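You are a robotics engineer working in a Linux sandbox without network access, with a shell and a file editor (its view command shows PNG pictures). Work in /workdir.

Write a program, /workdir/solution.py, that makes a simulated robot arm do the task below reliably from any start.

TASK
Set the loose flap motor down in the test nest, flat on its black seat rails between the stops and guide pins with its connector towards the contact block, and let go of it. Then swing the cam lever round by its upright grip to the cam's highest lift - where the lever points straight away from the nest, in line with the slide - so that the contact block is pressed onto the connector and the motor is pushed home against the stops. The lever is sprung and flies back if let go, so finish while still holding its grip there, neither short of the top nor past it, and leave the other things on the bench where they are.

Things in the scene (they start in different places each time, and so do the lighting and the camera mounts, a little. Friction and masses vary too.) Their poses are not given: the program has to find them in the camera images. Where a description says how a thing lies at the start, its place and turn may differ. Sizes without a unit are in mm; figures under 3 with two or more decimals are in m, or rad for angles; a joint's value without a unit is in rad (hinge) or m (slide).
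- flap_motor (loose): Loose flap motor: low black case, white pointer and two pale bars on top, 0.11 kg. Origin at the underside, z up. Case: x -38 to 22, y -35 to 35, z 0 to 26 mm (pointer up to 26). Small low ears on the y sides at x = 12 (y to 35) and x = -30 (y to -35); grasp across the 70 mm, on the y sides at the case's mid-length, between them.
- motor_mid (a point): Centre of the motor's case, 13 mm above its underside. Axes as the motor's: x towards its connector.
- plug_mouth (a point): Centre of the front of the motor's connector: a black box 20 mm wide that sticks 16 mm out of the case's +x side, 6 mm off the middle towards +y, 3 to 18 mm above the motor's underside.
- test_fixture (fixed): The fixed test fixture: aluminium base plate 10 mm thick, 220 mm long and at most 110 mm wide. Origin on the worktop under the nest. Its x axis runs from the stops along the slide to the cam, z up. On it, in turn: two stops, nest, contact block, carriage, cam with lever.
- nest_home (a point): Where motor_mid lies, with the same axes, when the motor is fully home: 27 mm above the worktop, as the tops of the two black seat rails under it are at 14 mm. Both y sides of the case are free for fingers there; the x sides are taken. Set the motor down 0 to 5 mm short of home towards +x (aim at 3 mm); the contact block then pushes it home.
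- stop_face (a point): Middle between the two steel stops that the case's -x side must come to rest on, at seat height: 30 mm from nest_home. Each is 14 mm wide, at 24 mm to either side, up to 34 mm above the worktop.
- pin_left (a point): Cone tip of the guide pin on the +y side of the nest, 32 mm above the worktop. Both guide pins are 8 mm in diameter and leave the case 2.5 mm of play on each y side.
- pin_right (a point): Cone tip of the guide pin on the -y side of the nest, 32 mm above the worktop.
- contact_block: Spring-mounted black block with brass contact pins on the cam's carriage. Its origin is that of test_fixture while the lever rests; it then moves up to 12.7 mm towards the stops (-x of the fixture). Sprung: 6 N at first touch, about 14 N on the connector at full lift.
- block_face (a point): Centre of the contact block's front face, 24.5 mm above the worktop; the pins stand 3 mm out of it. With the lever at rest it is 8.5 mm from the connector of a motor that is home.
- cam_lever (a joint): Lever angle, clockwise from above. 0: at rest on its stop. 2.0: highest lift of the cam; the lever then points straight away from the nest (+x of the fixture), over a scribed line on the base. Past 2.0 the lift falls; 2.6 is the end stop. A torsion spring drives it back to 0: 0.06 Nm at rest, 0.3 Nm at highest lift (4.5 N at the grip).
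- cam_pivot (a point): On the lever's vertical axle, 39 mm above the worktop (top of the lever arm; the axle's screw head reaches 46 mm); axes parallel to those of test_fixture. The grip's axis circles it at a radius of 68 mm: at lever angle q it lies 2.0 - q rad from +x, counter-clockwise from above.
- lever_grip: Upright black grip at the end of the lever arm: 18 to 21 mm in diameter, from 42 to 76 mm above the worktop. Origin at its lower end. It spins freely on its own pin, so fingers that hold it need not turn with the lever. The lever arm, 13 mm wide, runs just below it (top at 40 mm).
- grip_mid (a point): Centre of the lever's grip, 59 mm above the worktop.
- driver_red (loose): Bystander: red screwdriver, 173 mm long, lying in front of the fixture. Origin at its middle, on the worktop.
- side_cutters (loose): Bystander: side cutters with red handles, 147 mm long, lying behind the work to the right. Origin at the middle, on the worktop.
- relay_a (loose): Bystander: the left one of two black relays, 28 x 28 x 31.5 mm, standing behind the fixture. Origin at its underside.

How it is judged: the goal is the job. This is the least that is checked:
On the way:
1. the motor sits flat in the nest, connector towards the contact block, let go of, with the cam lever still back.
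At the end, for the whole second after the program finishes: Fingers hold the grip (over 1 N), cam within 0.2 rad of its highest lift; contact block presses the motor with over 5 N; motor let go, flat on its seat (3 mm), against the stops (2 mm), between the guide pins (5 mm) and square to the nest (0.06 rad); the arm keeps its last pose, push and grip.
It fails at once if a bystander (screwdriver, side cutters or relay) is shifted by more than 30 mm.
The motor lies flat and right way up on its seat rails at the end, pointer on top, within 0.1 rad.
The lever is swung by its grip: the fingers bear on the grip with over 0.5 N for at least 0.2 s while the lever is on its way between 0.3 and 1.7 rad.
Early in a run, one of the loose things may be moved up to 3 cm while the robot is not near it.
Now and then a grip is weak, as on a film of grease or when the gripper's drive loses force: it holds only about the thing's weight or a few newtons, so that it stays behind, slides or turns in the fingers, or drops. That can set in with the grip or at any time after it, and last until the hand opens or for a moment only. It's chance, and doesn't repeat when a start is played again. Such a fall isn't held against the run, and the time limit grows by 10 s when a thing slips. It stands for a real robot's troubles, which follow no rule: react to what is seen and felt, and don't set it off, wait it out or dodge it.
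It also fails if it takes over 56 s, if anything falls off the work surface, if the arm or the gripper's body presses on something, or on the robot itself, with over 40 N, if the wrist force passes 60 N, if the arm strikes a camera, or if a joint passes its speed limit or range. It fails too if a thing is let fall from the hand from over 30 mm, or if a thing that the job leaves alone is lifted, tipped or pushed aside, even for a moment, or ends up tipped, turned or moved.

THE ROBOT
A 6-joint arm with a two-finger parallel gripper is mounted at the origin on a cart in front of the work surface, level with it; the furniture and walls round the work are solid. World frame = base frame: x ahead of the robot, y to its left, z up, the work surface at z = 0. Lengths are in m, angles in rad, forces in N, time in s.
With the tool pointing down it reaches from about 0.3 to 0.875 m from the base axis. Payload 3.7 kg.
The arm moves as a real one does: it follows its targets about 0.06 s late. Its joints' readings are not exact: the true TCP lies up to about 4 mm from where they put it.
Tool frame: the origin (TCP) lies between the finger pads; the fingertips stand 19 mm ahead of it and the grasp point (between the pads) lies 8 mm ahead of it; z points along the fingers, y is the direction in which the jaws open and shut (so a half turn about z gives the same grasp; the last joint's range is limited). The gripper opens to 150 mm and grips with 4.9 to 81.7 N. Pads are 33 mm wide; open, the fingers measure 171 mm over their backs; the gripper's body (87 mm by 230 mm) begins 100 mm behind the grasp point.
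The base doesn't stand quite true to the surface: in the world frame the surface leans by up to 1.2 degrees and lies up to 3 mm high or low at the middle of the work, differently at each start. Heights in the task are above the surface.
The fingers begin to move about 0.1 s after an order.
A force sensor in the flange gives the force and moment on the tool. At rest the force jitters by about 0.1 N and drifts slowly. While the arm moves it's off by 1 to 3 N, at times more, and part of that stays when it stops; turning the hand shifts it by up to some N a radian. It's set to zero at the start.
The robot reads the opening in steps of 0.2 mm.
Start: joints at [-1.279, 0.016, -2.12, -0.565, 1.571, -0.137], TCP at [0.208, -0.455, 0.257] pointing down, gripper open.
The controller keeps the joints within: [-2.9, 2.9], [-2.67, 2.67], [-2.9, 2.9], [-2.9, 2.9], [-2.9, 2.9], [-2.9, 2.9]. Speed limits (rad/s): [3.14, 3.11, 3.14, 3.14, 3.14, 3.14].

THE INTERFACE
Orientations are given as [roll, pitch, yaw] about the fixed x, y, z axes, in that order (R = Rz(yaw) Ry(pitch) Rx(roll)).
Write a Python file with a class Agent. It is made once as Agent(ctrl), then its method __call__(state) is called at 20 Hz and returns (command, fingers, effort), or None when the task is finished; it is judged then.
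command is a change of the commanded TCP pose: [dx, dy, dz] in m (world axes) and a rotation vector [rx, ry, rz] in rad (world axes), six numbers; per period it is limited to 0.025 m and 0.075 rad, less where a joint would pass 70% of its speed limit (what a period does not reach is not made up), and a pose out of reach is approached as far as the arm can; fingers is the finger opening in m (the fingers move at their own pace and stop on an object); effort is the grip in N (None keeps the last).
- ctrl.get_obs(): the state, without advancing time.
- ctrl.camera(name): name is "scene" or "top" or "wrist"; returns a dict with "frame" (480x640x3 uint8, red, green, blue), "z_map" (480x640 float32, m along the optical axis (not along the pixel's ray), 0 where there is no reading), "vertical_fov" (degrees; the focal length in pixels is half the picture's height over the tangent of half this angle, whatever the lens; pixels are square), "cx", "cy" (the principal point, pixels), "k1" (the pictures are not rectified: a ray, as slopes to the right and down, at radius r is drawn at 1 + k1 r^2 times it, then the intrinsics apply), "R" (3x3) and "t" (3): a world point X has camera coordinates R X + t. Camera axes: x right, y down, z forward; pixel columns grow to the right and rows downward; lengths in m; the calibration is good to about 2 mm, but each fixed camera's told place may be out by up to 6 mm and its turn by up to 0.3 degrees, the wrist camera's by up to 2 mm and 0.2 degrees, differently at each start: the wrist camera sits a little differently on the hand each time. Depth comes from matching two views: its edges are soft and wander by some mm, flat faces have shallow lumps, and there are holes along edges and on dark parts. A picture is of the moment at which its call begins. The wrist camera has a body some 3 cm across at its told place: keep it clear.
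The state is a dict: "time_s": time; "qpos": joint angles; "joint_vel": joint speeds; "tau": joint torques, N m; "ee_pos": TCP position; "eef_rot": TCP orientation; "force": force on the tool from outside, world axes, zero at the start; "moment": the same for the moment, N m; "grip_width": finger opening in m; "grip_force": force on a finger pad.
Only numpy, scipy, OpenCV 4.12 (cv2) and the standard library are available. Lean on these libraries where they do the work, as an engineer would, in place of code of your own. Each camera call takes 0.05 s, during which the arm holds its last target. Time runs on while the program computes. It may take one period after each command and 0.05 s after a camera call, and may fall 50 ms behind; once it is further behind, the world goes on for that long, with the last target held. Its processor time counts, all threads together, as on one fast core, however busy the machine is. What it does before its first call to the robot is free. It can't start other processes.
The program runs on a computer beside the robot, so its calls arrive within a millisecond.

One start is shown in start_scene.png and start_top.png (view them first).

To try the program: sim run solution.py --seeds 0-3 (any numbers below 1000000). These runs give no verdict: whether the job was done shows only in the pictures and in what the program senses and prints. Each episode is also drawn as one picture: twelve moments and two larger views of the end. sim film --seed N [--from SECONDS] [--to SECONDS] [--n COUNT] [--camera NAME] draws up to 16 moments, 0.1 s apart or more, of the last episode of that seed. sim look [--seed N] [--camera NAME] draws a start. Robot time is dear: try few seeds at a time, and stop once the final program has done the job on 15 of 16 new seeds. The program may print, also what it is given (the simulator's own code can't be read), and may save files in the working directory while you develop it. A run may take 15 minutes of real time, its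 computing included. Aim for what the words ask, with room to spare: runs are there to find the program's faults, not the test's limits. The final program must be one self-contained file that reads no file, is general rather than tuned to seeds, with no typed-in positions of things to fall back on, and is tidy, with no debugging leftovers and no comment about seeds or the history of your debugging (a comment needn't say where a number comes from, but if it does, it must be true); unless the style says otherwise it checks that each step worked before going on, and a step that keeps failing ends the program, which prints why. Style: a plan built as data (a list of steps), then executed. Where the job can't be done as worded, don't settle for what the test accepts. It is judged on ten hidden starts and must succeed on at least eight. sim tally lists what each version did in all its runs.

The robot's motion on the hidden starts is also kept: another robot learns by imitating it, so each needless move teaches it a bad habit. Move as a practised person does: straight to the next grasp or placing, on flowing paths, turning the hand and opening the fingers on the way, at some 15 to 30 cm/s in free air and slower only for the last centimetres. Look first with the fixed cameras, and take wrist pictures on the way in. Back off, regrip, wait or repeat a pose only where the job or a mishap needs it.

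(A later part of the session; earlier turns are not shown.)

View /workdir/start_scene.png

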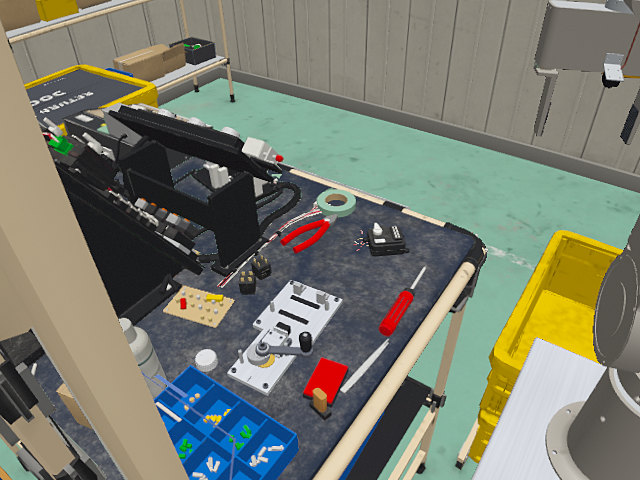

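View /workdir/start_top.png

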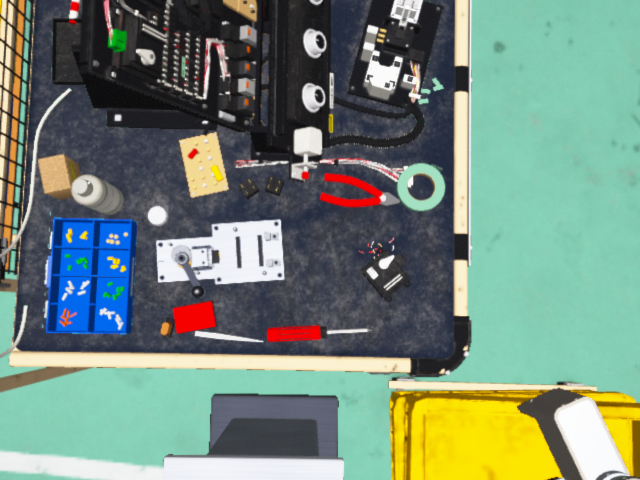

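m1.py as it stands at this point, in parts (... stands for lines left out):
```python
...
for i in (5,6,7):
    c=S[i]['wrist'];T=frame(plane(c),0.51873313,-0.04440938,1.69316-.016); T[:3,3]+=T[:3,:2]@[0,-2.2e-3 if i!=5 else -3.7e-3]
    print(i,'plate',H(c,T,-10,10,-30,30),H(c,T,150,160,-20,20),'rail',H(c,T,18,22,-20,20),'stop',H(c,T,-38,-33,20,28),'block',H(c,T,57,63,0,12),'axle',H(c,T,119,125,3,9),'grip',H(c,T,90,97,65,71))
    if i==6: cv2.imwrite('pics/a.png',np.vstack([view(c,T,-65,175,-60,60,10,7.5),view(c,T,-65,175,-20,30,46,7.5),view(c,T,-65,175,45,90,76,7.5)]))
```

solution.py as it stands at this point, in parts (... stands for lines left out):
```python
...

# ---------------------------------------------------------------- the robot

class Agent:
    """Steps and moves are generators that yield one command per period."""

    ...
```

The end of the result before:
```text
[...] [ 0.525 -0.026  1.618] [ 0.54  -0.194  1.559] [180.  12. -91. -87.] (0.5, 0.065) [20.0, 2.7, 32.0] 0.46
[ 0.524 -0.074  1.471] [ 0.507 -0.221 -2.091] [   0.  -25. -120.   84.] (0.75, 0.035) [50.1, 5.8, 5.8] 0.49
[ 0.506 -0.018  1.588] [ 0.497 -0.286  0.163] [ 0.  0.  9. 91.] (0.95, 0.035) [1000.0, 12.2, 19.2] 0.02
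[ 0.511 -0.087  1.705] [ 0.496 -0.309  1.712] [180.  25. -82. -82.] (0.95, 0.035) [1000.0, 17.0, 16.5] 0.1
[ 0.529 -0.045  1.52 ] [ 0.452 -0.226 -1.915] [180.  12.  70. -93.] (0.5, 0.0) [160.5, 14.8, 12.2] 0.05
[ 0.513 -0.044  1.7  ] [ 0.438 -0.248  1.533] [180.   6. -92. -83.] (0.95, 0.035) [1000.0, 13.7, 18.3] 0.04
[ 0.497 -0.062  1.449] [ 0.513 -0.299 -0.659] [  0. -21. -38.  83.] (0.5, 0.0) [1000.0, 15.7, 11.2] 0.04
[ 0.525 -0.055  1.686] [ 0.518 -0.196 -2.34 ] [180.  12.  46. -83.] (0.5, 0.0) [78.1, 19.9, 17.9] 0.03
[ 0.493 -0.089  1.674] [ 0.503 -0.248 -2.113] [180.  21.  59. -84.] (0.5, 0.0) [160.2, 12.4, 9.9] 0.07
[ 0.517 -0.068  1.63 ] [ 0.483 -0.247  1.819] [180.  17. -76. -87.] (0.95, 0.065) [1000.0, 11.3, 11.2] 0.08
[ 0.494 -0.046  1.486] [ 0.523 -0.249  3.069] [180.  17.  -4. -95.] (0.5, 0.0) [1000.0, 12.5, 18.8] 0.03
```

```bash
cd /workdir; cat > hooks.py <<'E'


# ---- dev hooks
import pickle, time as _time
_A = Agent
_sc = np.array([1e3]*3+[57.3]*3)
def _f(T): return ' '.join('%.1f' % v for v in vector(T)*_sc)
class Agent(_A):
    def __init__(s, ctrl):
        s.log=[]; s.shots=[]; s.name=''
        _A.__init__(s, ctrl)
    def look(s, camera='wrist'):
        shot=s.ctrl.camera(camera); s.shots.append((s.state['time_s'],camera,shot)); return Picture(shot)
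    def see_fixture(s,p):
        r=_A.see_fixture(s,p); print('   %.2f fix'%s.state['time_s'],_f(s.fixture),r); return r
    def see_motor(s,p,e):
        r=_A.see_motor(s,p,e); print('   %.2f mot'%s.state['time_s'],_f(s.motor),r,'| rel',_f(inv(s.fixture)@s.motor) if np.linalg.norm(s.motor[:3,3]-s.fixture[:3,3])<.03 else ''); return r
    def see_motor_in_hand(s,p):
        _A.see_motor_in_hand(s,p); print('        grasp',_f(s.grasp))
    def plan_route(s,*a,**k):
        _A.plan_route(s,*a,**k); r=s.route
        print('   route',np.degrees([r.turn,r.lean,r.pick_yaw,r.nest_yaw]).round(),r.bow,'fix',_f(s.fixture),'mot',_f(s.motor),'grasp',_f(s.grasp))
    def __call__(s, st):
        out=_A.__call__(s, st)
        fr=s.program.gi_frame; name=fr.f_locals['step'].action.__name__ if fr else 'end'
        if name!=s.name: s.name=name; print('  %.2f >'%st['time_s'],name)
        s.log.append((st,s.target.copy(),name,s.opening))
        if out is None:
            tag='%d'%(_time.time()*1000%1e7); print('  log',tag)
            pickle.dump((s.log,s.shots,s.fixture),open('/workdir/data/r%s.pkl'%tag,'wb'))
        return out
E
cat > mk.sh <<'E'
#!/bin/sh
# dev.py = solution + logging; step actions are looked up on the base class
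python3 - <<'P'
s=open('solution.py').read().replace('class Agent:','class Base:').replace('Agent.','Base.')
open('dev.py','w').write(s+open('hooks.py').read().replace('_A = Agent','_A = Base'))
P
E
chmod +x mk.sh; ./mk.sh; sim run dev.py --seeds 0-1
```

```text
seed 0: ran (11.12 s, 0.12 s of it while the program computed)
  peaks (forces smoothed over 0.04 s; joint_speed as a share of its limit): {'wrist_N': 20.45, 'joint_speed': 0.58}
  printed:
       route [180.  12. -29. -89.] (0.95, 0.035) fix 508.3 -47.8 4.0 91.4 -0.7 -0.1 mot 485.0 -294.0 -0.5 150.6 -0.3 -0.7 grasp -1.8 0.0 30.0 -180.0 -12.0 0.0
      0.00 > reach_motor
       1.57 mot 481.4 -296.0 1.9 150.5 0.1 -1.3 True | rel 
       1.88 mot 481.3 -296.0 2.0 150.5 -0.1 -1.6 True | rel 
      2.52 > grasp_motor
      2.83 > seat_motor
       3.12 mot 480.6 -296.7 25.6 150.5 -0.3 -1.6 True | rel 
            grasp -1.9 -0.7 30.1 179.9 -12.2 0.1
       4.17 mot 477.9 -72.0 52.9 97.8 -0.3 -0.4 True | rel 
            grasp -1.9 -0.7 30.1 179.9 -11.9 -0.0
       4.17 fix 504.3 -50.0 4.7 91.5 -0.7 -0.2 True
       4.53 mot 501.9 -49.6 54.2 91.8 -0.8 -0.6 True | rel 
            grasp -1.9 -0.7 30.0 179.9 -12.2 -0.0
       4.53 fix 504.4 -49.7 4.5 91.5 -0.7 -0.3 True
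      5.58 > release_motor
       5.78 mot 505.4 -47.9 18.5 91.4 -0.8 -1.3 True | rel 2.0 -1.1 14.0 -0.1 -0.1 -1.1
       5.78 fix 504.4 -49.7 4.5 91.4 -0.8 -0.3 True
      5.78 > reach_grip
       6.78 fix 504.4 -49.6 4.6 91.5 -0.7 -0.3 True
      7.42 > grasp_grip
      7.83 > swing_lever
      9.72 > check_result
    9.8 s: the motor is home and the lever is held at full lift.
      9.82 > end
      log 5631308
seed 1: ran (12.48 s, 0.18 s of it while the program computed)
  peaks (forces smoothed over 0.04 s; joint_speed as a share of its limit): {'wrist_N': 13.19, 'joint_speed': 0.52}
  printed:
       route [180.   6.  61. -84.] (0.5, 0.0) fix 517.2 -36.3 -3.0 96.1 -0.3 1.0 mot 520.0 -235.1 -4.3 -118.7 -0.3 -1.0 grasp -2.8 0.0 28.6 -180.0 -6.0 0.0
      0.00 > reach_motor
       1.98 mot 522.2 -243.5 1.8 -119.0 -0.5 -1.9 True | rel 
       2.33 mot 522.2 -243.7 2.0 -119.0 -0.4 -1.7 True | rel 
      2.98 > grasp_motor
      3.28 > seat_motor
       3.58 mot 520.0 -242.5 24.3 -118.8 -0.0 -2.0 True | rel 
            grasp -2.6 1.2 28.8 179.8 -5.7 -0.1
       5.28 mot 516.8 -74.3 46.2 124.2 -0.4 0.7 True | rel 
            grasp -2.6 1.2 28.7 179.8 -5.9 0.2
       5.28 fix 522.5 -45.0 1.7 96.0 -0.3 0.9 True
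       5.88 mot 523.2 -45.6 48.3 97.6 -0.3 0.3 True | rel 
            grasp -2.6 1.2 28.7 -180.0 -5.9 -0.1
       5.88 fix 522.8 -45.2 1.5 95.9 -0.1 0.7 True
      6.93 > release_motor
       7.13 mot 523.9 -43.3 15.6 95.9 0.3 -0.3 True | rel 1.8 -1.1 14.1 0.1 0.4 -1.0
       7.13 fix 522.8 -45.3 1.6 95.8 -0.2 0.7 True
      7.13 > reach_grip
       8.13 fix 522.7 -45.0 1.3 95.9 -0.1 0.8 True
      8.78 > grasp_grip
      9.18 > swing_lever
      11.08 > check_result
    11.2 s: the motor is home and the lever is held at full lift.
      11.18 > end
      log 5633110
seed 0 drawn, picture: /workdir/pics/film_12_0.png
seed 1 drawn, picture: /workdir/pics/film_12_1.png
2 run
```

View /workdir/pics/film_12_0.png

```bash
cd /workdir; cat > show.py <<'E'
import sys,pickle,numpy as np,cv2
from solution import *
np.set_printoptions(suppress=True,linewidth=200,precision=1,floatmode='fixed')
log,shots,F=pickle.load(open(f'data/r{sys.argv[1]}.pkl','rb'))
t0,t1=map(float,sys.argv[2:4]); pv=None
for st,tg,name,op in log:
    p=np.array(st['ee_pos']); v=0 if pv is None else np.linalg.norm(p-pv[0])/(st['time_s']-pv[1]); pv=p,st['time_s']
    if t0<=st['time_s']<=t1: print('%.2f %-13s'%(st['time_s'],name),apply(inv(F),p)*1e3,'v%3.0f'%(v*1e3),'err',(tg[:3]-p)@F[:3,:3]*1e3,'F',np.array(st['force'])@F[:3,:3],'w %.1f g %.1f'%(st['grip_width']*1e3,st['grip_force']))
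ims=[]
for t,c,s in shots[1:]:
    if t0<=t<=t1 or len(sys.argv)>4:
        im=s['frame'][...,::-1].copy(); cv2.putText(im,'%.2f'%t,(5,25),0,.8,(0,255,255),2); ims.append(im)
if ims:
  ims=ims[:12]
  while len(ims)%3: ims.append(ims[0]*0)
  cv2.imwrite('pics/a.png',np.vstack([np.hstack(ims[i:i+3]) for i in range(0,len(ims),3)]))
E
python3 show.py 5631308 0 10
```

View /workdir/pics/a.png

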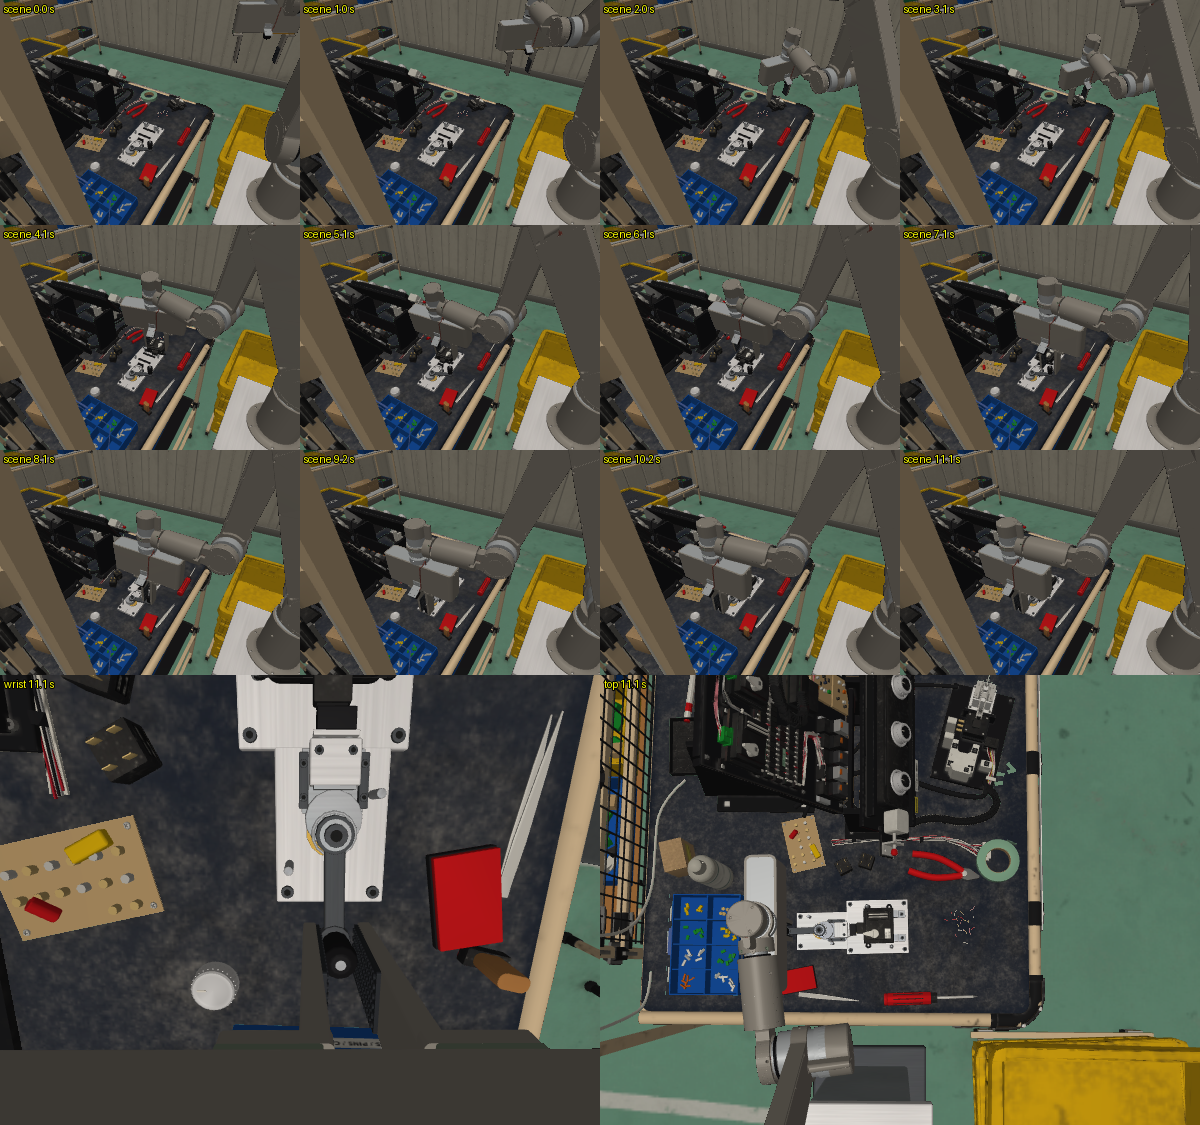

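```text
0.00 reach_motor   [-393.8  305.4  258.9] v  0 err [ 1.8 -3.4 -1.5] F [0.0 0.0 0.0] w 149.9 g 0.0
0.28 reach_motor   [-393.7  305.0  259.0] v  1 err [ 3.6 -6.5 -3.0] F [-0.9  1.0 -0.1] w 149.9 g 0.0
0.33 reach_motor   [-393.2  302.8  258.8] v 47 err [ 4.8 -7.7 -4.3] F [-0.7  1.1  1.0] w 149.9 g 0.0
0.38 reach_motor   [-391.4  299.3  257.7] v 82 err [ 4.8 -7.6 -4.7] F [0.7 1.4 1.4] w 146.3 g 0.0
0.42 reach_motor   [-389.0  295.5  256.0] v 96 err [  6.5 -11.4  -6.2] F [-0.1  1.4  0.6] w 139.1 g 0.0
0.47 reach_motor   [-386.8  291.3  254.2] v102 err [  8.8 -15.8  -8.1] F [-1.0  1.5 -0.5] w 130.9 g 0.0
0.53 reach_motor   [-383.9  284.5  252.0] v154 err [ 11.5 -19.7 -10.4] F [-0.6  1.9 -0.9] w 122.2 g 0.0
0.57 reach_motor   [-379.4  275.8  248.4] v210 err [ 13.0 -22.3 -11.7] F [ 0.7  3.1 -1.2] w 113.5 g 0.0
0.62 reach_motor   [-373.7  265.4  243.8] v254 err [ 13.5 -23.5 -12.1] F [ 0.1  2.9 -0.5] w 104.6 g 0.0
0.68 reach_motor   [-367.3  253.9  238.7] v281 err [ 13.3 -23.7 -11.9] F [0.6 3.5 0.2] w 95.7 g 0.0
0.72 reach_motor   [-360.7  242.2  233.3] v290 err [ 12.7 -23.5 -11.5] F [-1.2  2.9 -0.5] w 89.4 g 0.0
0.78 reach_motor   [-354.3  230.4  228.1] v287 err [ 12.4 -23.3 -11.3] F [0.5 3.6 0.5] w 87.2 g 0.0
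0.82 reach_motor   [-348.0  218.8  223.1] v284 err [ 12.3 -23.2 -11.2] F [-0.3  3.3 -0.2] w 86.4 g 0.0
0.88 reach_motor   [-341.8  207.1  218.1] v282 err [ 12.2 -23.1 -11.2] F [ 0.0  2.7 -1.2] w 86.1 g 0.0
0.93 reach_motor   [-335.7  195.5  213.2] v280 err [ 12.2 -23.1 -11.2] F [-0.4  2.8 -1.8] w 86.1 g 0.0
0.97 reach_motor   [-329.6  183.9  208.3] v280 err [ 12.3 -23.1 -11.2] F [-0.3  4.3 -1.1] w 85.9 g 0.0
1.02 reach_motor   [-323.5  172.4  203.3] v280 err [ 12.2 -23.1 -11.2] F [ 1.0  0.9 -0.8] w 85.9 g 0.0
1.07 reach_motor   [-317.4  160.8  198.4] v280 err [ 12.2 -23.1 -11.2] F [ 1.2  3.7 -0.5] w 85.9 g 0.0
1.12 reach_motor   [-311.2  149.2  193.4] v280 err [ 12.2 -23.1 -11.2] F [ 0.7  3.7 -0.8] w 85.9 g 0.0
1.18 reach_motor   [-305.1  137.6  188.4] v280 err [ 12.2 -23.1 -11.2] F [-1.0  3.6 -0.8] w 85.9 g 0.0
1.23 reach_motor   [-299.0  126.1  183.5] v280 err [ 12.2 -23.1 -11.2] F [-0.2  3.6 -0.9] w 85.9 g 0.0
1.27 reach_motor   [-292.9  114.5  178.5] v280 err [ 12.2 -23.1 -11.2] F [-0.3  5.0 -0.8] w 85.9 g 0.0
1.32 reach_motor   [-286.7  102.9  173.5] v280 err [ 12.2 -23.1 -11.2] F [-0.1  5.5 -1.4] w 85.9 g 0.0
1.38 reach_motor   [-280.6   91.4  168.5] v280 err [ 12.0 -22.9 -11.8] F [ 0.8  4.5 -2.1] w 85.9 g 0.0
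1.43 reach_motor   [-274.2   80.1  163.2] v280 err [ 11.3 -22.3 -13.5] F [-0.6  4.6 -2.6] w 85.9 g 0.0
1.48 reach_motor   [-268.1   68.9  157.6] v279 err [ 10.3 -20.7 -16.7] F [ 0.1  5.0 -0.6] w 85.9 g 0.0
1.52 reach_motor   [-262.6   57.9  151.2] v276 err [  9.2 -18.1 -20.6] F [0.4 5.7 0.1] w 85.9 g 0.0
1.57 reach_motor   [-257.6   47.9  143.3] v275 err [  7.1 -13.4 -23.7] F [ 0.2  5.4 -0.3] w 85.9 g 0.0
1.68 reach_motor   [-250.4   38.5  126.2] v207 err [  1.7  -7.3 -17.7] F [-0.4  6.8 -2.7] w 85.9 g 0.0
1.73 reach_motor   [-250.3   33.5  122.0] v131 err [  2.6  -4.1 -23.8] F [0.1 5.0 0.6] w 85.9 g 0.0
1.77 reach_motor   [-249.4   29.4  113.3] v193 err [  2.3  -1.0 -24.7] F [ 0.6  5.0 -0.0] w 85.9 g 0.0
1.82 reach_motor   [-247.9   28.1  101.4] v242 err [  1.0  -0.1 -21.2] F [-0.2  4.9 -1.2] w 85.9 g 0.0
1.88 reach_motor   [-246.7   27.9   89.8] v232 err [ -0.3   0.1 -17.3] F [-0.4  5.1 -2.1] w 85.9 g 0.0
1.98 reach_motor   [-245.1   29.2   75.1] v148 err [-2.0 -1.1 -9.4] F [-0.4  6.1 -2.6] w 85.9 g 0.0
2.02 reach_motor   [-246.0   27.7   72.9] v 57 err [ -1.2   0.4 -13.1] F [-0.0  5.0 -0.3] w 85.9 g 0.0
2.08 reach_motor   [-246.5   27.1   68.1] v 98 err [ -0.7   1.1 -13.5] F [-0.8  5.5 -0.8] w 85.9 g 0.0
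2.12 reach_motor   [-246.4   27.4   61.6] v129 err [ -0.8   0.7 -11.7] F [-0.5  6.2 -1.5] w 85.9 g 0.0
2.17 reach_motor   [-246.1   27.9   55.5] v122 err [-1.0  0.2 -9.8] F [-0.5  6.3 -1.6] w 85.9 g 0.0
2.23 reach_motor   [-246.0   28.1   50.5] v102 err [-1.1  0.0 -8.3] F [-0.6  6.4 -1.3] w 85.9 g 0.0
2.27 reach_motor   [-246.0   28.0   46.3] v 84 err [-1.1  0.0 -7.4] F [ 0.0  5.5 -1.1] w 85.9 g 0.0
2.33 reach_motor   [-246.2   27.9   42.7] v 71 err [-0.8  0.2 -6.7] F [-0.2  5.3 -1.2] w 85.9 g 0.0
2.38 reach_motor   [-246.5   27.8   39.6] v 62 err [-0.5  0.3 -6.1] F [-0.9  6.1 -1.5] w 85.9 g 0.0
2.42 reach_motor   [-246.8   27.7   36.9] v 56 err [-0.3  0.3 -5.2] F [-0.5  5.6 -1.6] w 85.9 g 0.0
2.48 reach_motor   [-246.9   27.7   34.4] v 49 err [-0.1  0.3 -3.7] F [-0.5  5.7 -1.6] w 85.9 g 0.0
2.52 grasp_motor   [-247.0   27.8   32.4] v 41 err [ 0.0  0.2 -1.6] F [-0.9  5.8 -1.5] w 85.9 g 0.0
2.58 grasp_motor   [-247.0   28.0   31.1] v 27 err [ 0.0  0.1 -0.3] F [-0.8  5.3 -1.4] w 85.9 g 0.0
2.62 grasp_motor   [-247.1   28.0   30.8] v  6 err [ 0.1 -0.0 -0.1] F [-0.8  5.2 -1.3] w 85.9 g 0.0
2.67 grasp_motor   [-247.2   28.0   30.9] v  3 err [ 0.2  0.0 -0.1] F [-0.5  5.1 -1.2] w 82.2 g 0.0
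2.73 grasp_motor   [-247.3   28.0   30.9] v  1 err [ 0.3  0.0 -0.2] F [-0.5  5.3 -1.6] w 75.1 g 0.0
2.77 grasp_motor   [-247.3   28.0   30.9] v  0 err [ 0.3  0.0 -0.2] F [-1.2  5.3 -2.6] w 69.9 g 35.0
2.83 seat_motor    [-247.3   28.0   31.0] v  1 err [0.3 0.0 1.0] F [-0.5  5.3 -2.5] w 69.9 g 35.0
2.88 seat_motor    [-247.4   27.9   31.2] v  6 err [0.4 0.1 3.5] F [-0.6  5.3 -3.3] w 69.9 g 35.0
2.92 seat_motor    [-247.5   27.8   32.3] v 21 err [0.6 0.2 7.5] F [-0.6  4.6 -3.4] w 69.9 g 35.0
2.98 seat_motor    [-247.4   27.9   34.5] v 44 err [ 0.6  0.1 12.2] F [-0.7  5.2 -3.9] w 69.9 g 35.0
3.02 seat_motor    [-247.2   28.0   38.8] v 86 err [ 0.5 -0.1 16.9] F [-1.4  5.4 -3.4] w 69.9 g 35.0
3.08 seat_motor    [-247.0   28.1   45.5] v133 err [ 1.3 -0.3 19.2] F [ 0.2  5.2 -3.7] w 69.9 g 35.0
3.12 seat_motor    [-246.9   28.0   54.3] v178 err [ 3.9 -0.2 17.1] F [-0.6  5.4 -4.3] w 69.9 g 35.0
3.23 seat_motor    [-248.0   26.2   70.9] v167 err [9.6 1.7 5.3] F [-2.8  4.8 -0.6] w 69.9 g 35.0
3.27 seat_motor    [-245.8   27.0   74.2] v 79 err [14.3  1.0  5.2] F [-1.9  5.2 -3.1] w 69.9 g 35.0
3.33 seat_motor    [-241.4   27.5   78.1] v119 err [19.4  0.7  2.3] F [-3.2  4.4 -3.3] w 69.9 g 35.0
3.38 seat_motor    [-234.9   27.6   81.8] v150 err [24.5  0.8 -1.5] F [-2.8  5.7 -2.6] w 69.9 g 35.0
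3.42 seat_motor    [-225.9   27.6   83.6] v185 err [28.7  0.9 -3.5] F [-2.3  5.2 -1.0] w 69.9 g 35.0
3.48 seat_motor    [-214.2   27.9   83.5] v233 err [31.1  0.9 -3.6] F [-1.5  4.0 -2.7] w 69.9 g 35.0
3.52 seat_motor    [-200.5   28.5   82.2] v276 err [31.3  0.5 -2.4] F [-1.0  2.7 -3.7] w 69.9 g 35.0
3.58 seat_motor    [-185.8   29.2   80.8] v296 err [30.6  0.0 -1.3] F [-1.1  2.9 -3.2] w 69.9 g 35.0
3.62 seat_motor    [-171.0   29.6   80.0] v295 err [29.8 -0.2 -0.6] F [-0.8  3.6 -4.6] w 69.9 g 35.0
3.67 seat_motor    [-156.6   29.9   79.5] v288 err [29.4 -0.2 -0.3] F [-0.8  3.5 -2.9] w 69.9 g 35.0
3.73 seat_motor    [-142.6   29.8   79.7] v281 err [29.4  0.1 -0.6] F [-0.5  3.1 -2.2] w 69.9 g 35.0
3.77 seat_motor    [-128.6   29.7   79.8] v279 err [29.4  0.4 -0.9] F [-1.3  0.9 -1.8] w 69.9 g 35.0
3.83 seat_motor    [-114.6   29.9   79.6] v281 err [29.4  0.5 -0.9] F [-0.7 -0.7 -2.4] w 69.9 g 35.0
3.88 seat_motor    [-100.5   30.0   79.4] v281 err [29.3  0.3 -0.9] F [ 0.1 -1.0 -2.2] w 69.9 g 35.0
3.92 seat_motor    [-86.5  30.2  79.2] v281 err [29.2 -0.3 -0.9] F [-0.2  0.5 -3.4] w 69.9 g 35.0
3.98 seat_motor    [-72.4  30.3  79.0] v281 err [28.3 -1.3 -0.8] F [-1.3 -0.6 -2.5] w 69.9 g 35.0
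4.03 seat_motor    [-58.4  30.4  78.6] v282 err [25.9 -2.8 -0.6] F [ 0.5 -0.4 -2.7] w 69.9 g 35.0
4.08 seat_motor    [-45.0  29.8  78.4] v268 err [22.6 -4.1 -0.6] F [-1.3 -2.1 -1.8] w 69.9 g 35.0
4.12 seat_motor    [-33.0  28.2  78.6] v242 err [19.3 -5.3 -0.8] F [-2.3 -1.8 -3.2] w 69.9 g 35.0
4.17 seat_motor    [-22.6  25.9  78.8] v212 err [15.1 -5.9 -1.0] F [-2.0 -2.0 -2.4] w 69.9 g 35.0
4.28 seat_motor    [-11.4  20.6  80.2] v125 err [ 7.2 -4.0 -2.2] F [-2.4 -3.1 -0.8] w 69.9 g 35.0
4.33 seat_motor    [-8.1 19.9 79.1] v 72 err [ 5.3 -7.9 -1.0] F [-1.6 -1.0 -3.4] w 69.9 g 35.0
4.38 seat_motor    [-4.9 17.3 78.7] v 83 err [  3.6 -10.2  -0.7] F [-0.4 -1.3 -3.1] w 69.9 g 35.0
4.42 seat_motor    [-3.1 12.6 79.3] v101 err [ 3.1 -9.7 -3.0] F [-1.3 -1.9 -2.8] w 69.9 g 35.0
4.47 seat_motor    [-2.1  7.0 80.0] v115 err [ 2.8 -6.8 -7.0] F [-0.8 -3.3 -2.8] w 69.9 g 35.0
4.53 seat_motor    [-1.2  1.6 79.6] v110 err [  2.2  -2.4 -10.5] F [-0.9 -3.9 -1.7] w 69.9 g 35.0
4.62 seat_motor    [-0.1 -1.2 73.9] v 65 err [ 1.2  0.3 -8.3] F [-2.3 -2.7 -2.6] w 69.9 g 35.0
4.67 seat_motor    [ 0.1 -1.5 70.9] v 61 err [ 0.9  0.6 -8.4] F [-2.0 -3.1 -2.1] w 69.9 g 35.0
4.72 seat_motor    [ 0.2 -1.5 67.1] v 75 err [ 0.8  0.7 -7.5] F [-1.7 -3.7 -2.1] w 69.9 g 35.0
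4.78 seat_motor    [ 0.3 -0.9 63.0] v 84 err [ 0.7  0.1 -5.7] F [-2.5 -2.8 -2.5] w 69.9 g 35.0
4.83 seat_motor    [ 0.4 -0.3 59.3] v 74 err [ 0.5 -0.6 -4.2] F [-1.7 -3.2 -3.4] w 69.9 g 35.0
4.88 seat_motor    [ 0.4 -0.0 56.6] v 55 err [ 0.5 -0.8 -3.4] F [-2.2 -3.0 -2.9] w 69.9 g 35.0
4.92 seat_motor    [ 0.4 -0.1 54.5] v 41 err [ 0.5 -0.7 -3.0] F [-1.5 -3.3 -2.5] w 69.9 g 35.0
4.97 seat_motor    [ 0.4 -0.4 52.9] v 32 err [ 0.5 -0.4 -2.9] F [-2.0 -3.0 -2.9] w 69.9 g 35.0
5.03 seat_motor    [ 0.3 -0.6 51.6] v 27 err [ 0.5 -0.2 -2.8] F [-1.7 -3.1 -2.6] w 69.9 g 35.0
5.08 seat_motor    [ 0.3 -0.8 50.4] v 25 err [ 0.5 -0.0 -2.7] F [-2.2 -3.3 -2.7] w 69.9 g 35.0
5.12 seat_motor    [ 0.3 -0.9 49.3] v 23 err [ 0.5  0.1 -2.6] F [-1.9 -2.3 -2.7] w 69.9 g 35.0
5.17 seat_motor    [ 0.3 -0.9 48.2] v 21 err [ 0.5  0.1 -2.5] F [-2.5 -2.7 -2.4] w 69.9 g 35.0
5.22 seat_motor    [ 0.3 -1.0 47.3] v 19 err [ 0.5  0.2 -2.3] F [-2.1 -3.3 -2.1] w 69.9 g 35.0
5.28 seat_motor    [ 0.3 -1.0 46.4] v 17 err [ 0.5  0.2 -2.0] F [-2.2 -3.0 -2.3] w 69.9 g 35.0
5.33 seat_motor    [ 0.3 -1.0 45.7] v 15 err [ 0.5  0.2 -1.6] F [-1.6 -3.3 -2.9] w 69.9 g 35.0
5.38 seat_motor    [ 0.3 -0.9 45.0] v 13 err [ 0.5  0.1 -1.2] F [-1.3 -3.1 -2.4] w 69.9 g 35.0
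5.42 seat_motor    [ 0.3 -0.9 44.7] v  8 err [ 0.5  0.1 -1.2] F [-1.8 -3.1 -2.5] w 69.9 g 35.0
5.47 seat_motor    [ 0.3 -0.9 44.5] v  4 err [ 0.5  0.2 -1.4] F [-1.7 -2.7 -1.0] w 69.9 g 35.0
5.53 seat_motor    [ 0.2 -1.2 44.4] v  5 err [ 0.5  0.4 -1.8] F [-2.0 -2.5  0.2] w 69.9 g 35.0
5.58 release_motor [ 0.1 -1.4 44.4] v  5 err [ 0.6  0.6 -1.7] F [-1.4 -2.0  3.0] w 69.9 g 35.0
5.62 release_motor [ 0.0 -1.7 44.3] v  5 err [ 0.7  0.9 -1.6] F [-0.8 -1.0  6.6] w 69.9 g 35.0
5.67 release_motor [ 0.0 -1.7 44.3] v  2 err [ 0.8  1.0 -1.6] F [-1.2 -1.3  6.5] w 69.9 g 35.0
5.72 release_motor [ 0.0 -1.6 44.1] v  5 err [ 0.7  0.8 -1.5] F [-2.0 -3.9 -0.5] w 73.8 g 0.0
5.78 reach_grip    [ 0.1 -1.5 43.9] v  5 err [0.7 0.7 0.1] F [-1.8 -3.3 -1.1] w 80.5 g 0.0
5.88 reach_grip    [ 0.1 -1.1 43.6] v  5 err [0.7 0.3 3.1] F [-2.0 -3.8 -1.2] w 85.3 g 0.0
5.92 reach_grip    [ 0.3 -0.3 43.6] v 17 err [ 0.6 -0.5  8.1] F [-1.9 -3.8 -1.8] w 85.7 g 0.0
5.97 reach_grip    [ 0.5  0.6 45.1] v 36 err [ 0.5 -1.5 13.6] F [-2.1 -3.6 -2.3] w 85.9 g 0.0
6.03 reach_grip    [ 0.7  1.5 49.0] v 80 err [ 0.4 -2.4 18.6] F [-1.1 -3.0 -2.8] w 85.9 g 0.0
6.08 reach_grip    [ 0.8  1.7 55.6] v132 err [ 0.5 -2.4 20.4] F [-0.8 -3.0 -3.1] w 85.9 g 0.0
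6.12 reach_grip    [ 0.9  1.5 64.4] v177 err [ 1.2  0.0 17.8] F [-1.4 -2.9 -2.6] w 85.9 g 0.0
6.17 reach_grip    [ 1.0  0.7 74.3] v198 err [ 2.8  5.3 12.3] F [-2.2 -3.1 -0.1] w 85.9 g 0.0
6.22 reach_grip    [ 1.6  0.9 83.0] v175 err [ 4.8 12.4  6.4] F [-3.3 -3.6 -0.6] w 85.9 g 0.0
6.28 reach_grip    [ 3.1  3.6 89.2] v138 err [ 6.7 18.8  3.3] F [-2.0 -4.3 -0.4] w 85.9 g 0.0
6.33 reach_grip    [ 5.6 10.2 92.4] v156 err [ 8.6 22.9  3.6] F [-2.8 -4.1  0.2] w 85.9 g 0.0
6.38 reach_grip    [ 9.2 20.2 94.2] v215 err [11.7 22.4  5.2] F [-2.3 -5.2 -2.2] w 82.2 g 0.0
6.42 reach_grip    [13.9 31.8 96.2] v254 err [15.6 18.2  6.2] F [-2.5 -2.2 -2.9] w 75.1 g 0.0
6.47 reach_grip    [20.4 42.6 98.8] v258 err [20.0 12.9  6.3] F [-2.3 -1.8 -1.4] w 66.8 g 0.0
6.53 reach_grip    [ 29.0  51.0 101.7] v246 err [23.1  7.9  5.4] F [-4.1 -1.4 -1.7] w 58.2 g 0.0
6.58 reach_grip    [ 39.5  56.6 104.7] v247 err [23.1  4.6  4.0] F [-2.7 -1.2 -0.9] w 50.6 g 0.0
6.62 reach_grip    [ 50.9  59.8 107.4] v243 err [21.0  3.6  2.7] F [-1.7 -2.0 -0.3] w 47.5 g 0.0
6.67 reach_grip    [ 61.6  61.5 109.8] v221 err [18.1  3.6  1.1] F [-1.7 -3.3  0.2] w 46.7 g 0.0
6.72 reach_grip    [ 70.9  62.9 111.6] v193 err [14.4  3.5 -2.2] F [-1.6 -4.1  0.5] w 46.2 g 0.0
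6.78 reach_grip    [ 78.7  64.1 112.6] v159 err [10.0  3.1 -6.9] F [-1.5 -2.7  0.2] w 46.0 g 0.0
6.88 reach_grip    [ 85.7  66.3 110.7] v 76 err [  4.6   1.3 -10.7] F [-2.0 -3.1  0.8] w 46.0 g 0.0
6.92 reach_grip    [ 87.8  65.8 108.5] v 61 err [  2.6   1.9 -14.0] F [-1.0 -2.6  2.2] w 46.0 g 0.0
6.97 reach_grip    [ 89.4  65.7 103.7] v101 err [  1.0   2.0 -14.1] F [-0.9 -3.5  1.8] w 46.0 g 0.0
7.03 reach_grip    [89.8 66.7 97.1] v134 err [  0.6   1.0 -11.8] F [-1.9 -3.5  0.1] w 46.0 g 0.0
7.08 reach_grip    [89.8 67.8 90.7] v130 err [ 0.5 -0.0 -9.2] F [-1.2 -3.2  0.4] w 46.0 g 0.0
7.12 reach_grip    [89.8 68.4 85.4] v106 err [ 0.5 -0.6 -7.2] F [-1.0 -2.7  0.8] w 46.0 g 0.0
7.17 reach_grip    [89.8 68.5 81.3] v 83 err [ 0.5 -0.7 -6.0] F [-0.7 -2.9  0.2] w 46.0 g 0.0
7.22 reach_grip    [89.7 68.4 77.9] v 67 err [ 0.5 -0.6 -5.3] F [-1.1 -3.4 -0.0] w 46.0 g 0.0
7.28 reach_grip    [89.7 68.4 75.0] v 58 err [ 0.5 -0.5 -4.7] F [-1.5 -3.4 -0.4] w 46.0 g 0.0
7.33 reach_grip    [89.6 68.2 72.5] v 50 err [ 0.6 -0.4 -3.4] F [-1.4 -3.7  0.1] w 46.0 g 0.0
7.38 reach_grip    [89.6 68.2 70.4] v 42 err [ 0.6 -0.4 -1.4] F [-1.3 -3.8  0.0] w 46.0 g 0.0
7.42 grasp_grip    [89.6 68.4 68.9] v 30 err [ 0.6 -0.6  0.1] F [-1.2 -2.9 -0.5] w 46.0 g 0.0
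7.47 grasp_grip    [89.6 68.5 68.5] v  8 err [ 0.6 -0.6  0.5] F [-1.5 -3.4 -0.6] w 46.0 g 0.0
7.53 grasp_grip    [89.6 68.3 68.7] v  5 err [ 0.6 -0.5  0.3] F [-1.3 -3.6  0.0] w 46.0 g 0.0
7.58 grasp_grip    [89.6 68.1 69.0] v  6 err [ 0.6 -0.3  0.0] F [-1.2 -3.7 -0.1] w 46.0 g 0.0
7.62 grasp_grip    [89.6 68.0 69.2] v  5 err [ 0.6 -0.2 -0.2] F [-1.2 -3.5 -0.5] w 42.1 g 0.0
7.67 grasp_grip    [89.6 67.9 69.4] v  4 err [ 0.6 -0.1 -0.4] F [-1.2 -3.5 -0.0] w 35.2 g 0.0
7.72 grasp_grip    [89.6 67.9 69.5] v  3 err [ 0.6 -0.0 -0.5] F [-1.2 -3.4 -0.2] w 26.9 g 0.0
7.78 grasp_grip    [89.9 67.6 69.7] v  9 err [ 0.3  0.3 -0.7] F [  0.8 -10.9  -5.5] w 20.0 g 24.9
7.83 swing_lever   [90.0 67.5 69.7] v  3 err [ 1.6  0.9 -0.7] F [-0.8 -7.3 -5.8] w 20.0 g 25.0
7.88 swing_lever   [90.1 67.6 69.7] v  2 err [ 3.8  1.8 -0.7] F [-1.4 -6.9 -5.3] w 20.0 g 25.0
7.92 swing_lever   [90.9 67.9 69.7] v 18 err [ 7.1  2.9 -0.7] F [-2.3 -6.0 -3.3] w 20.0 g 25.0
7.97 swing_lever   [93.1 68.8 69.7] v 46 err [ 9.3  3.3 -0.7] F [-3.9 -5.7 -4.1] w 20.0 g 25.0
8.03 swing_lever   [96.8 70.2 69.7] v 80 err [ 9.9  2.8 -0.7] F [-3.2 -7.3 -5.2] w 20.0 g 25.0
8.07 swing_lever   [101.4  71.5  69.7] v 96 err [ 9.8  2.0 -0.7] F [-2.0 -9.5 -6.8] w 20.0 g 25.0
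8.12 swing_lever   [106.2  72.5  69.7] v 97 err [ 9.6  1.2 -0.7] F [-3.0 -9.3 -7.2] w 20.0 g 25.0
8.18 swing_lever   [110.8  73.1  69.7] v 94 err [ 9.4  0.6 -0.7] F [-3.3 -8.9 -7.2] w 20.0 g 25.0
8.22 swing_lever   [115.3  73.5  69.7] v 90 err [ 9.4 -0.3 -0.7] F [ -3.9 -11.9  -8.7] w 20.0 g 25.0
8.28 swing_lever   [119.7  73.5  69.9] v 88 err [ 9.4 -1.0 -0.9] F [ -4.8 -13.2 -15.1] w 20.0 g 25.0
8.32 swing_lever   [124.0  73.3  69.9] v 86 err [ 9.5 -2.0 -0.9] F [ -7.3 -14.3 -17.3] w 20.0 g 25.0
8.38 swing_lever   [128.2  72.7  69.9] v 85 err [ 9.6 -2.7 -0.9] F [ -7.2 -12.1 -17.2] w 20.0 g 25.0
8.43 swing_lever   [132.5  71.9  69.8] v 87 err [ 9.6 -3.4 -0.8] F [ -6.9  -9.4 -13.2] w 20.0 g 25.0
8.47 swing_lever   [136.7  70.8  69.8] v 88 err [ 9.4 -4.1 -0.8] F [ -7.0  -7.2 -10.8] w 20.0 g 25.0
8.53 swing_lever   [140.9  69.4  69.7] v 89 err [ 9.2 -4.7 -0.7] F [ -6.1  -5.9 -10.2] w 20.0 g 25.0
8.57 swing_lever   [145.0  67.8  69.7] v 88 err [ 9.0 -5.4 -0.7] F [-7.2 -5.3 -9.4] w 20.0 g 25.0
8.62 swing_lever   [149.0  65.9  69.7] v 89 err [ 8.7 -6.0 -0.7] F [-8.0 -4.4 -8.5] w 20.0 g 25.0
8.68 swing_lever   [152.9  63.7  69.7] v 89 err [ 8.4 -6.6 -0.7] F [-7.3 -3.8 -7.5] w 20.0 g 25.0
8.72 swing_lever   [156.6  61.3  69.6] v 88 err [ 8.0 -7.2 -0.6] F [-7.0 -2.6 -4.7] w 20.0 g 25.0
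8.78 swing_lever   [160.2  58.7  69.6] v 88 err [ 7.7 -7.8 -0.6] F [-7.1 -2.6 -4.2] w 20.0 g 25.0
8.82 swing_lever   [163.6  55.8  69.6] v 89 err [ 7.2 -8.3 -0.6] F [-6.4 -0.3 -4.5] w 20.0 g 25.0
8.88 swing_lever   [166.8  52.7  69.6] v 89 err [ 6.8 -8.7 -0.6] F [-6.5  0.6 -3.6] w 20.0 g 25.0
8.93 swing_lever   [169.8  49.4  69.5] v 89 err [ 6.3 -9.2 -0.5] F [-6.4  1.5 -1.4] w 20.0 g 25.0
8.97 swing_lever   [172.6  45.9  69.5] v 90 err [ 5.7 -9.6 -0.5] F [-6.9  1.6 -0.8] w 20.0 g 25.0
9.03 swing_lever   [175.1  42.2  69.5] v 90 err [  5.1 -10.0  -0.5] F [-5.8  2.4 -0.5] w 20.0 g 25.0
9.07 swing_lever   [177.4  38.4  69.5] v 90 err [  4.5 -10.2  -0.5] F [-5.8  2.6 -0.4] w 20.0 g 25.0
9.12 swing_lever   [179.5  34.4  69.4] v 90 err [  3.8 -10.2  -0.4] F [-4.9  2.4  0.2] w 20.0 g 25.0
9.18 swing_lever   [181.3  30.3  69.4] v 89 err [ 3.0 -9.8 -0.4] F [-4.7  2.8 -0.3] w 20.0 g 25.0
9.22 swing_lever   [182.7  26.2  69.4] v 85 err [ 2.2 -9.0 -0.4] F [-4.7  3.4 -1.2] w 20.0 g 25.0
9.28 swing_lever   [183.8  22.5  69.4] v 78 err [ 1.6 -8.1 -0.4] F [-3.9  2.7  0.1] w 20.0 g 25.0
9.32 swing_lever   [184.6  19.2  69.4] v 67 err [ 1.2 -7.4 -0.4] F [-3.6  2.5 -0.5] w 20.0 g 25.0
9.38 swing_lever   [185.1  16.4  69.4] v 59 err [ 0.9 -6.8 -0.4] F [-3.6  2.8 -0.3] w 20.0 g 25.0
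9.43 swing_lever   [185.5  13.8  69.4] v 51 err [ 0.6 -6.2 -0.4] F [-3.5  3.3  0.2] w 20.0 g 25.0
9.47 swing_lever   [185.7  11.6  69.4] v 45 err [ 0.4 -5.3 -0.4] F [-4.0  2.7 -0.1] w 20.0 g 25.0
9.53 swing_lever   [185.9   9.7  69.4] v 38 err [ 0.3 -4.3 -0.4] F [-4.3  2.6 -0.9] w 20.0 g 25.0
9.57 swing_lever   [186.0   8.3  69.4] v 28 err [ 0.1 -3.7 -0.4] F [-5.3  2.7 -0.6] w 20.0 g 25.0
9.62 swing_lever   [186.1   7.3  69.3] v 19 err [ 0.1 -2.8 -0.3] F [-5.3  2.4  0.3] w 20.0 g 25.0
9.68 swing_lever   [186.1   6.6  69.4] v 13 err [-0.0 -2.1 -0.4] F [-6.3  2.9 -0.0] w 20.0 g 25.0
9.72 check_result  [186.1   6.4  69.3] v  4 err [-0.0 -1.9 -0.3] F [-6.0  3.0 -0.5] w 20.0 g 25.0
9.82 end           [186.1   6.4  69.4] v  0 err [-0.0 -1.9 -0.4] F [-6.2  2.8 -0.5] w 20.0 g 25.0
```

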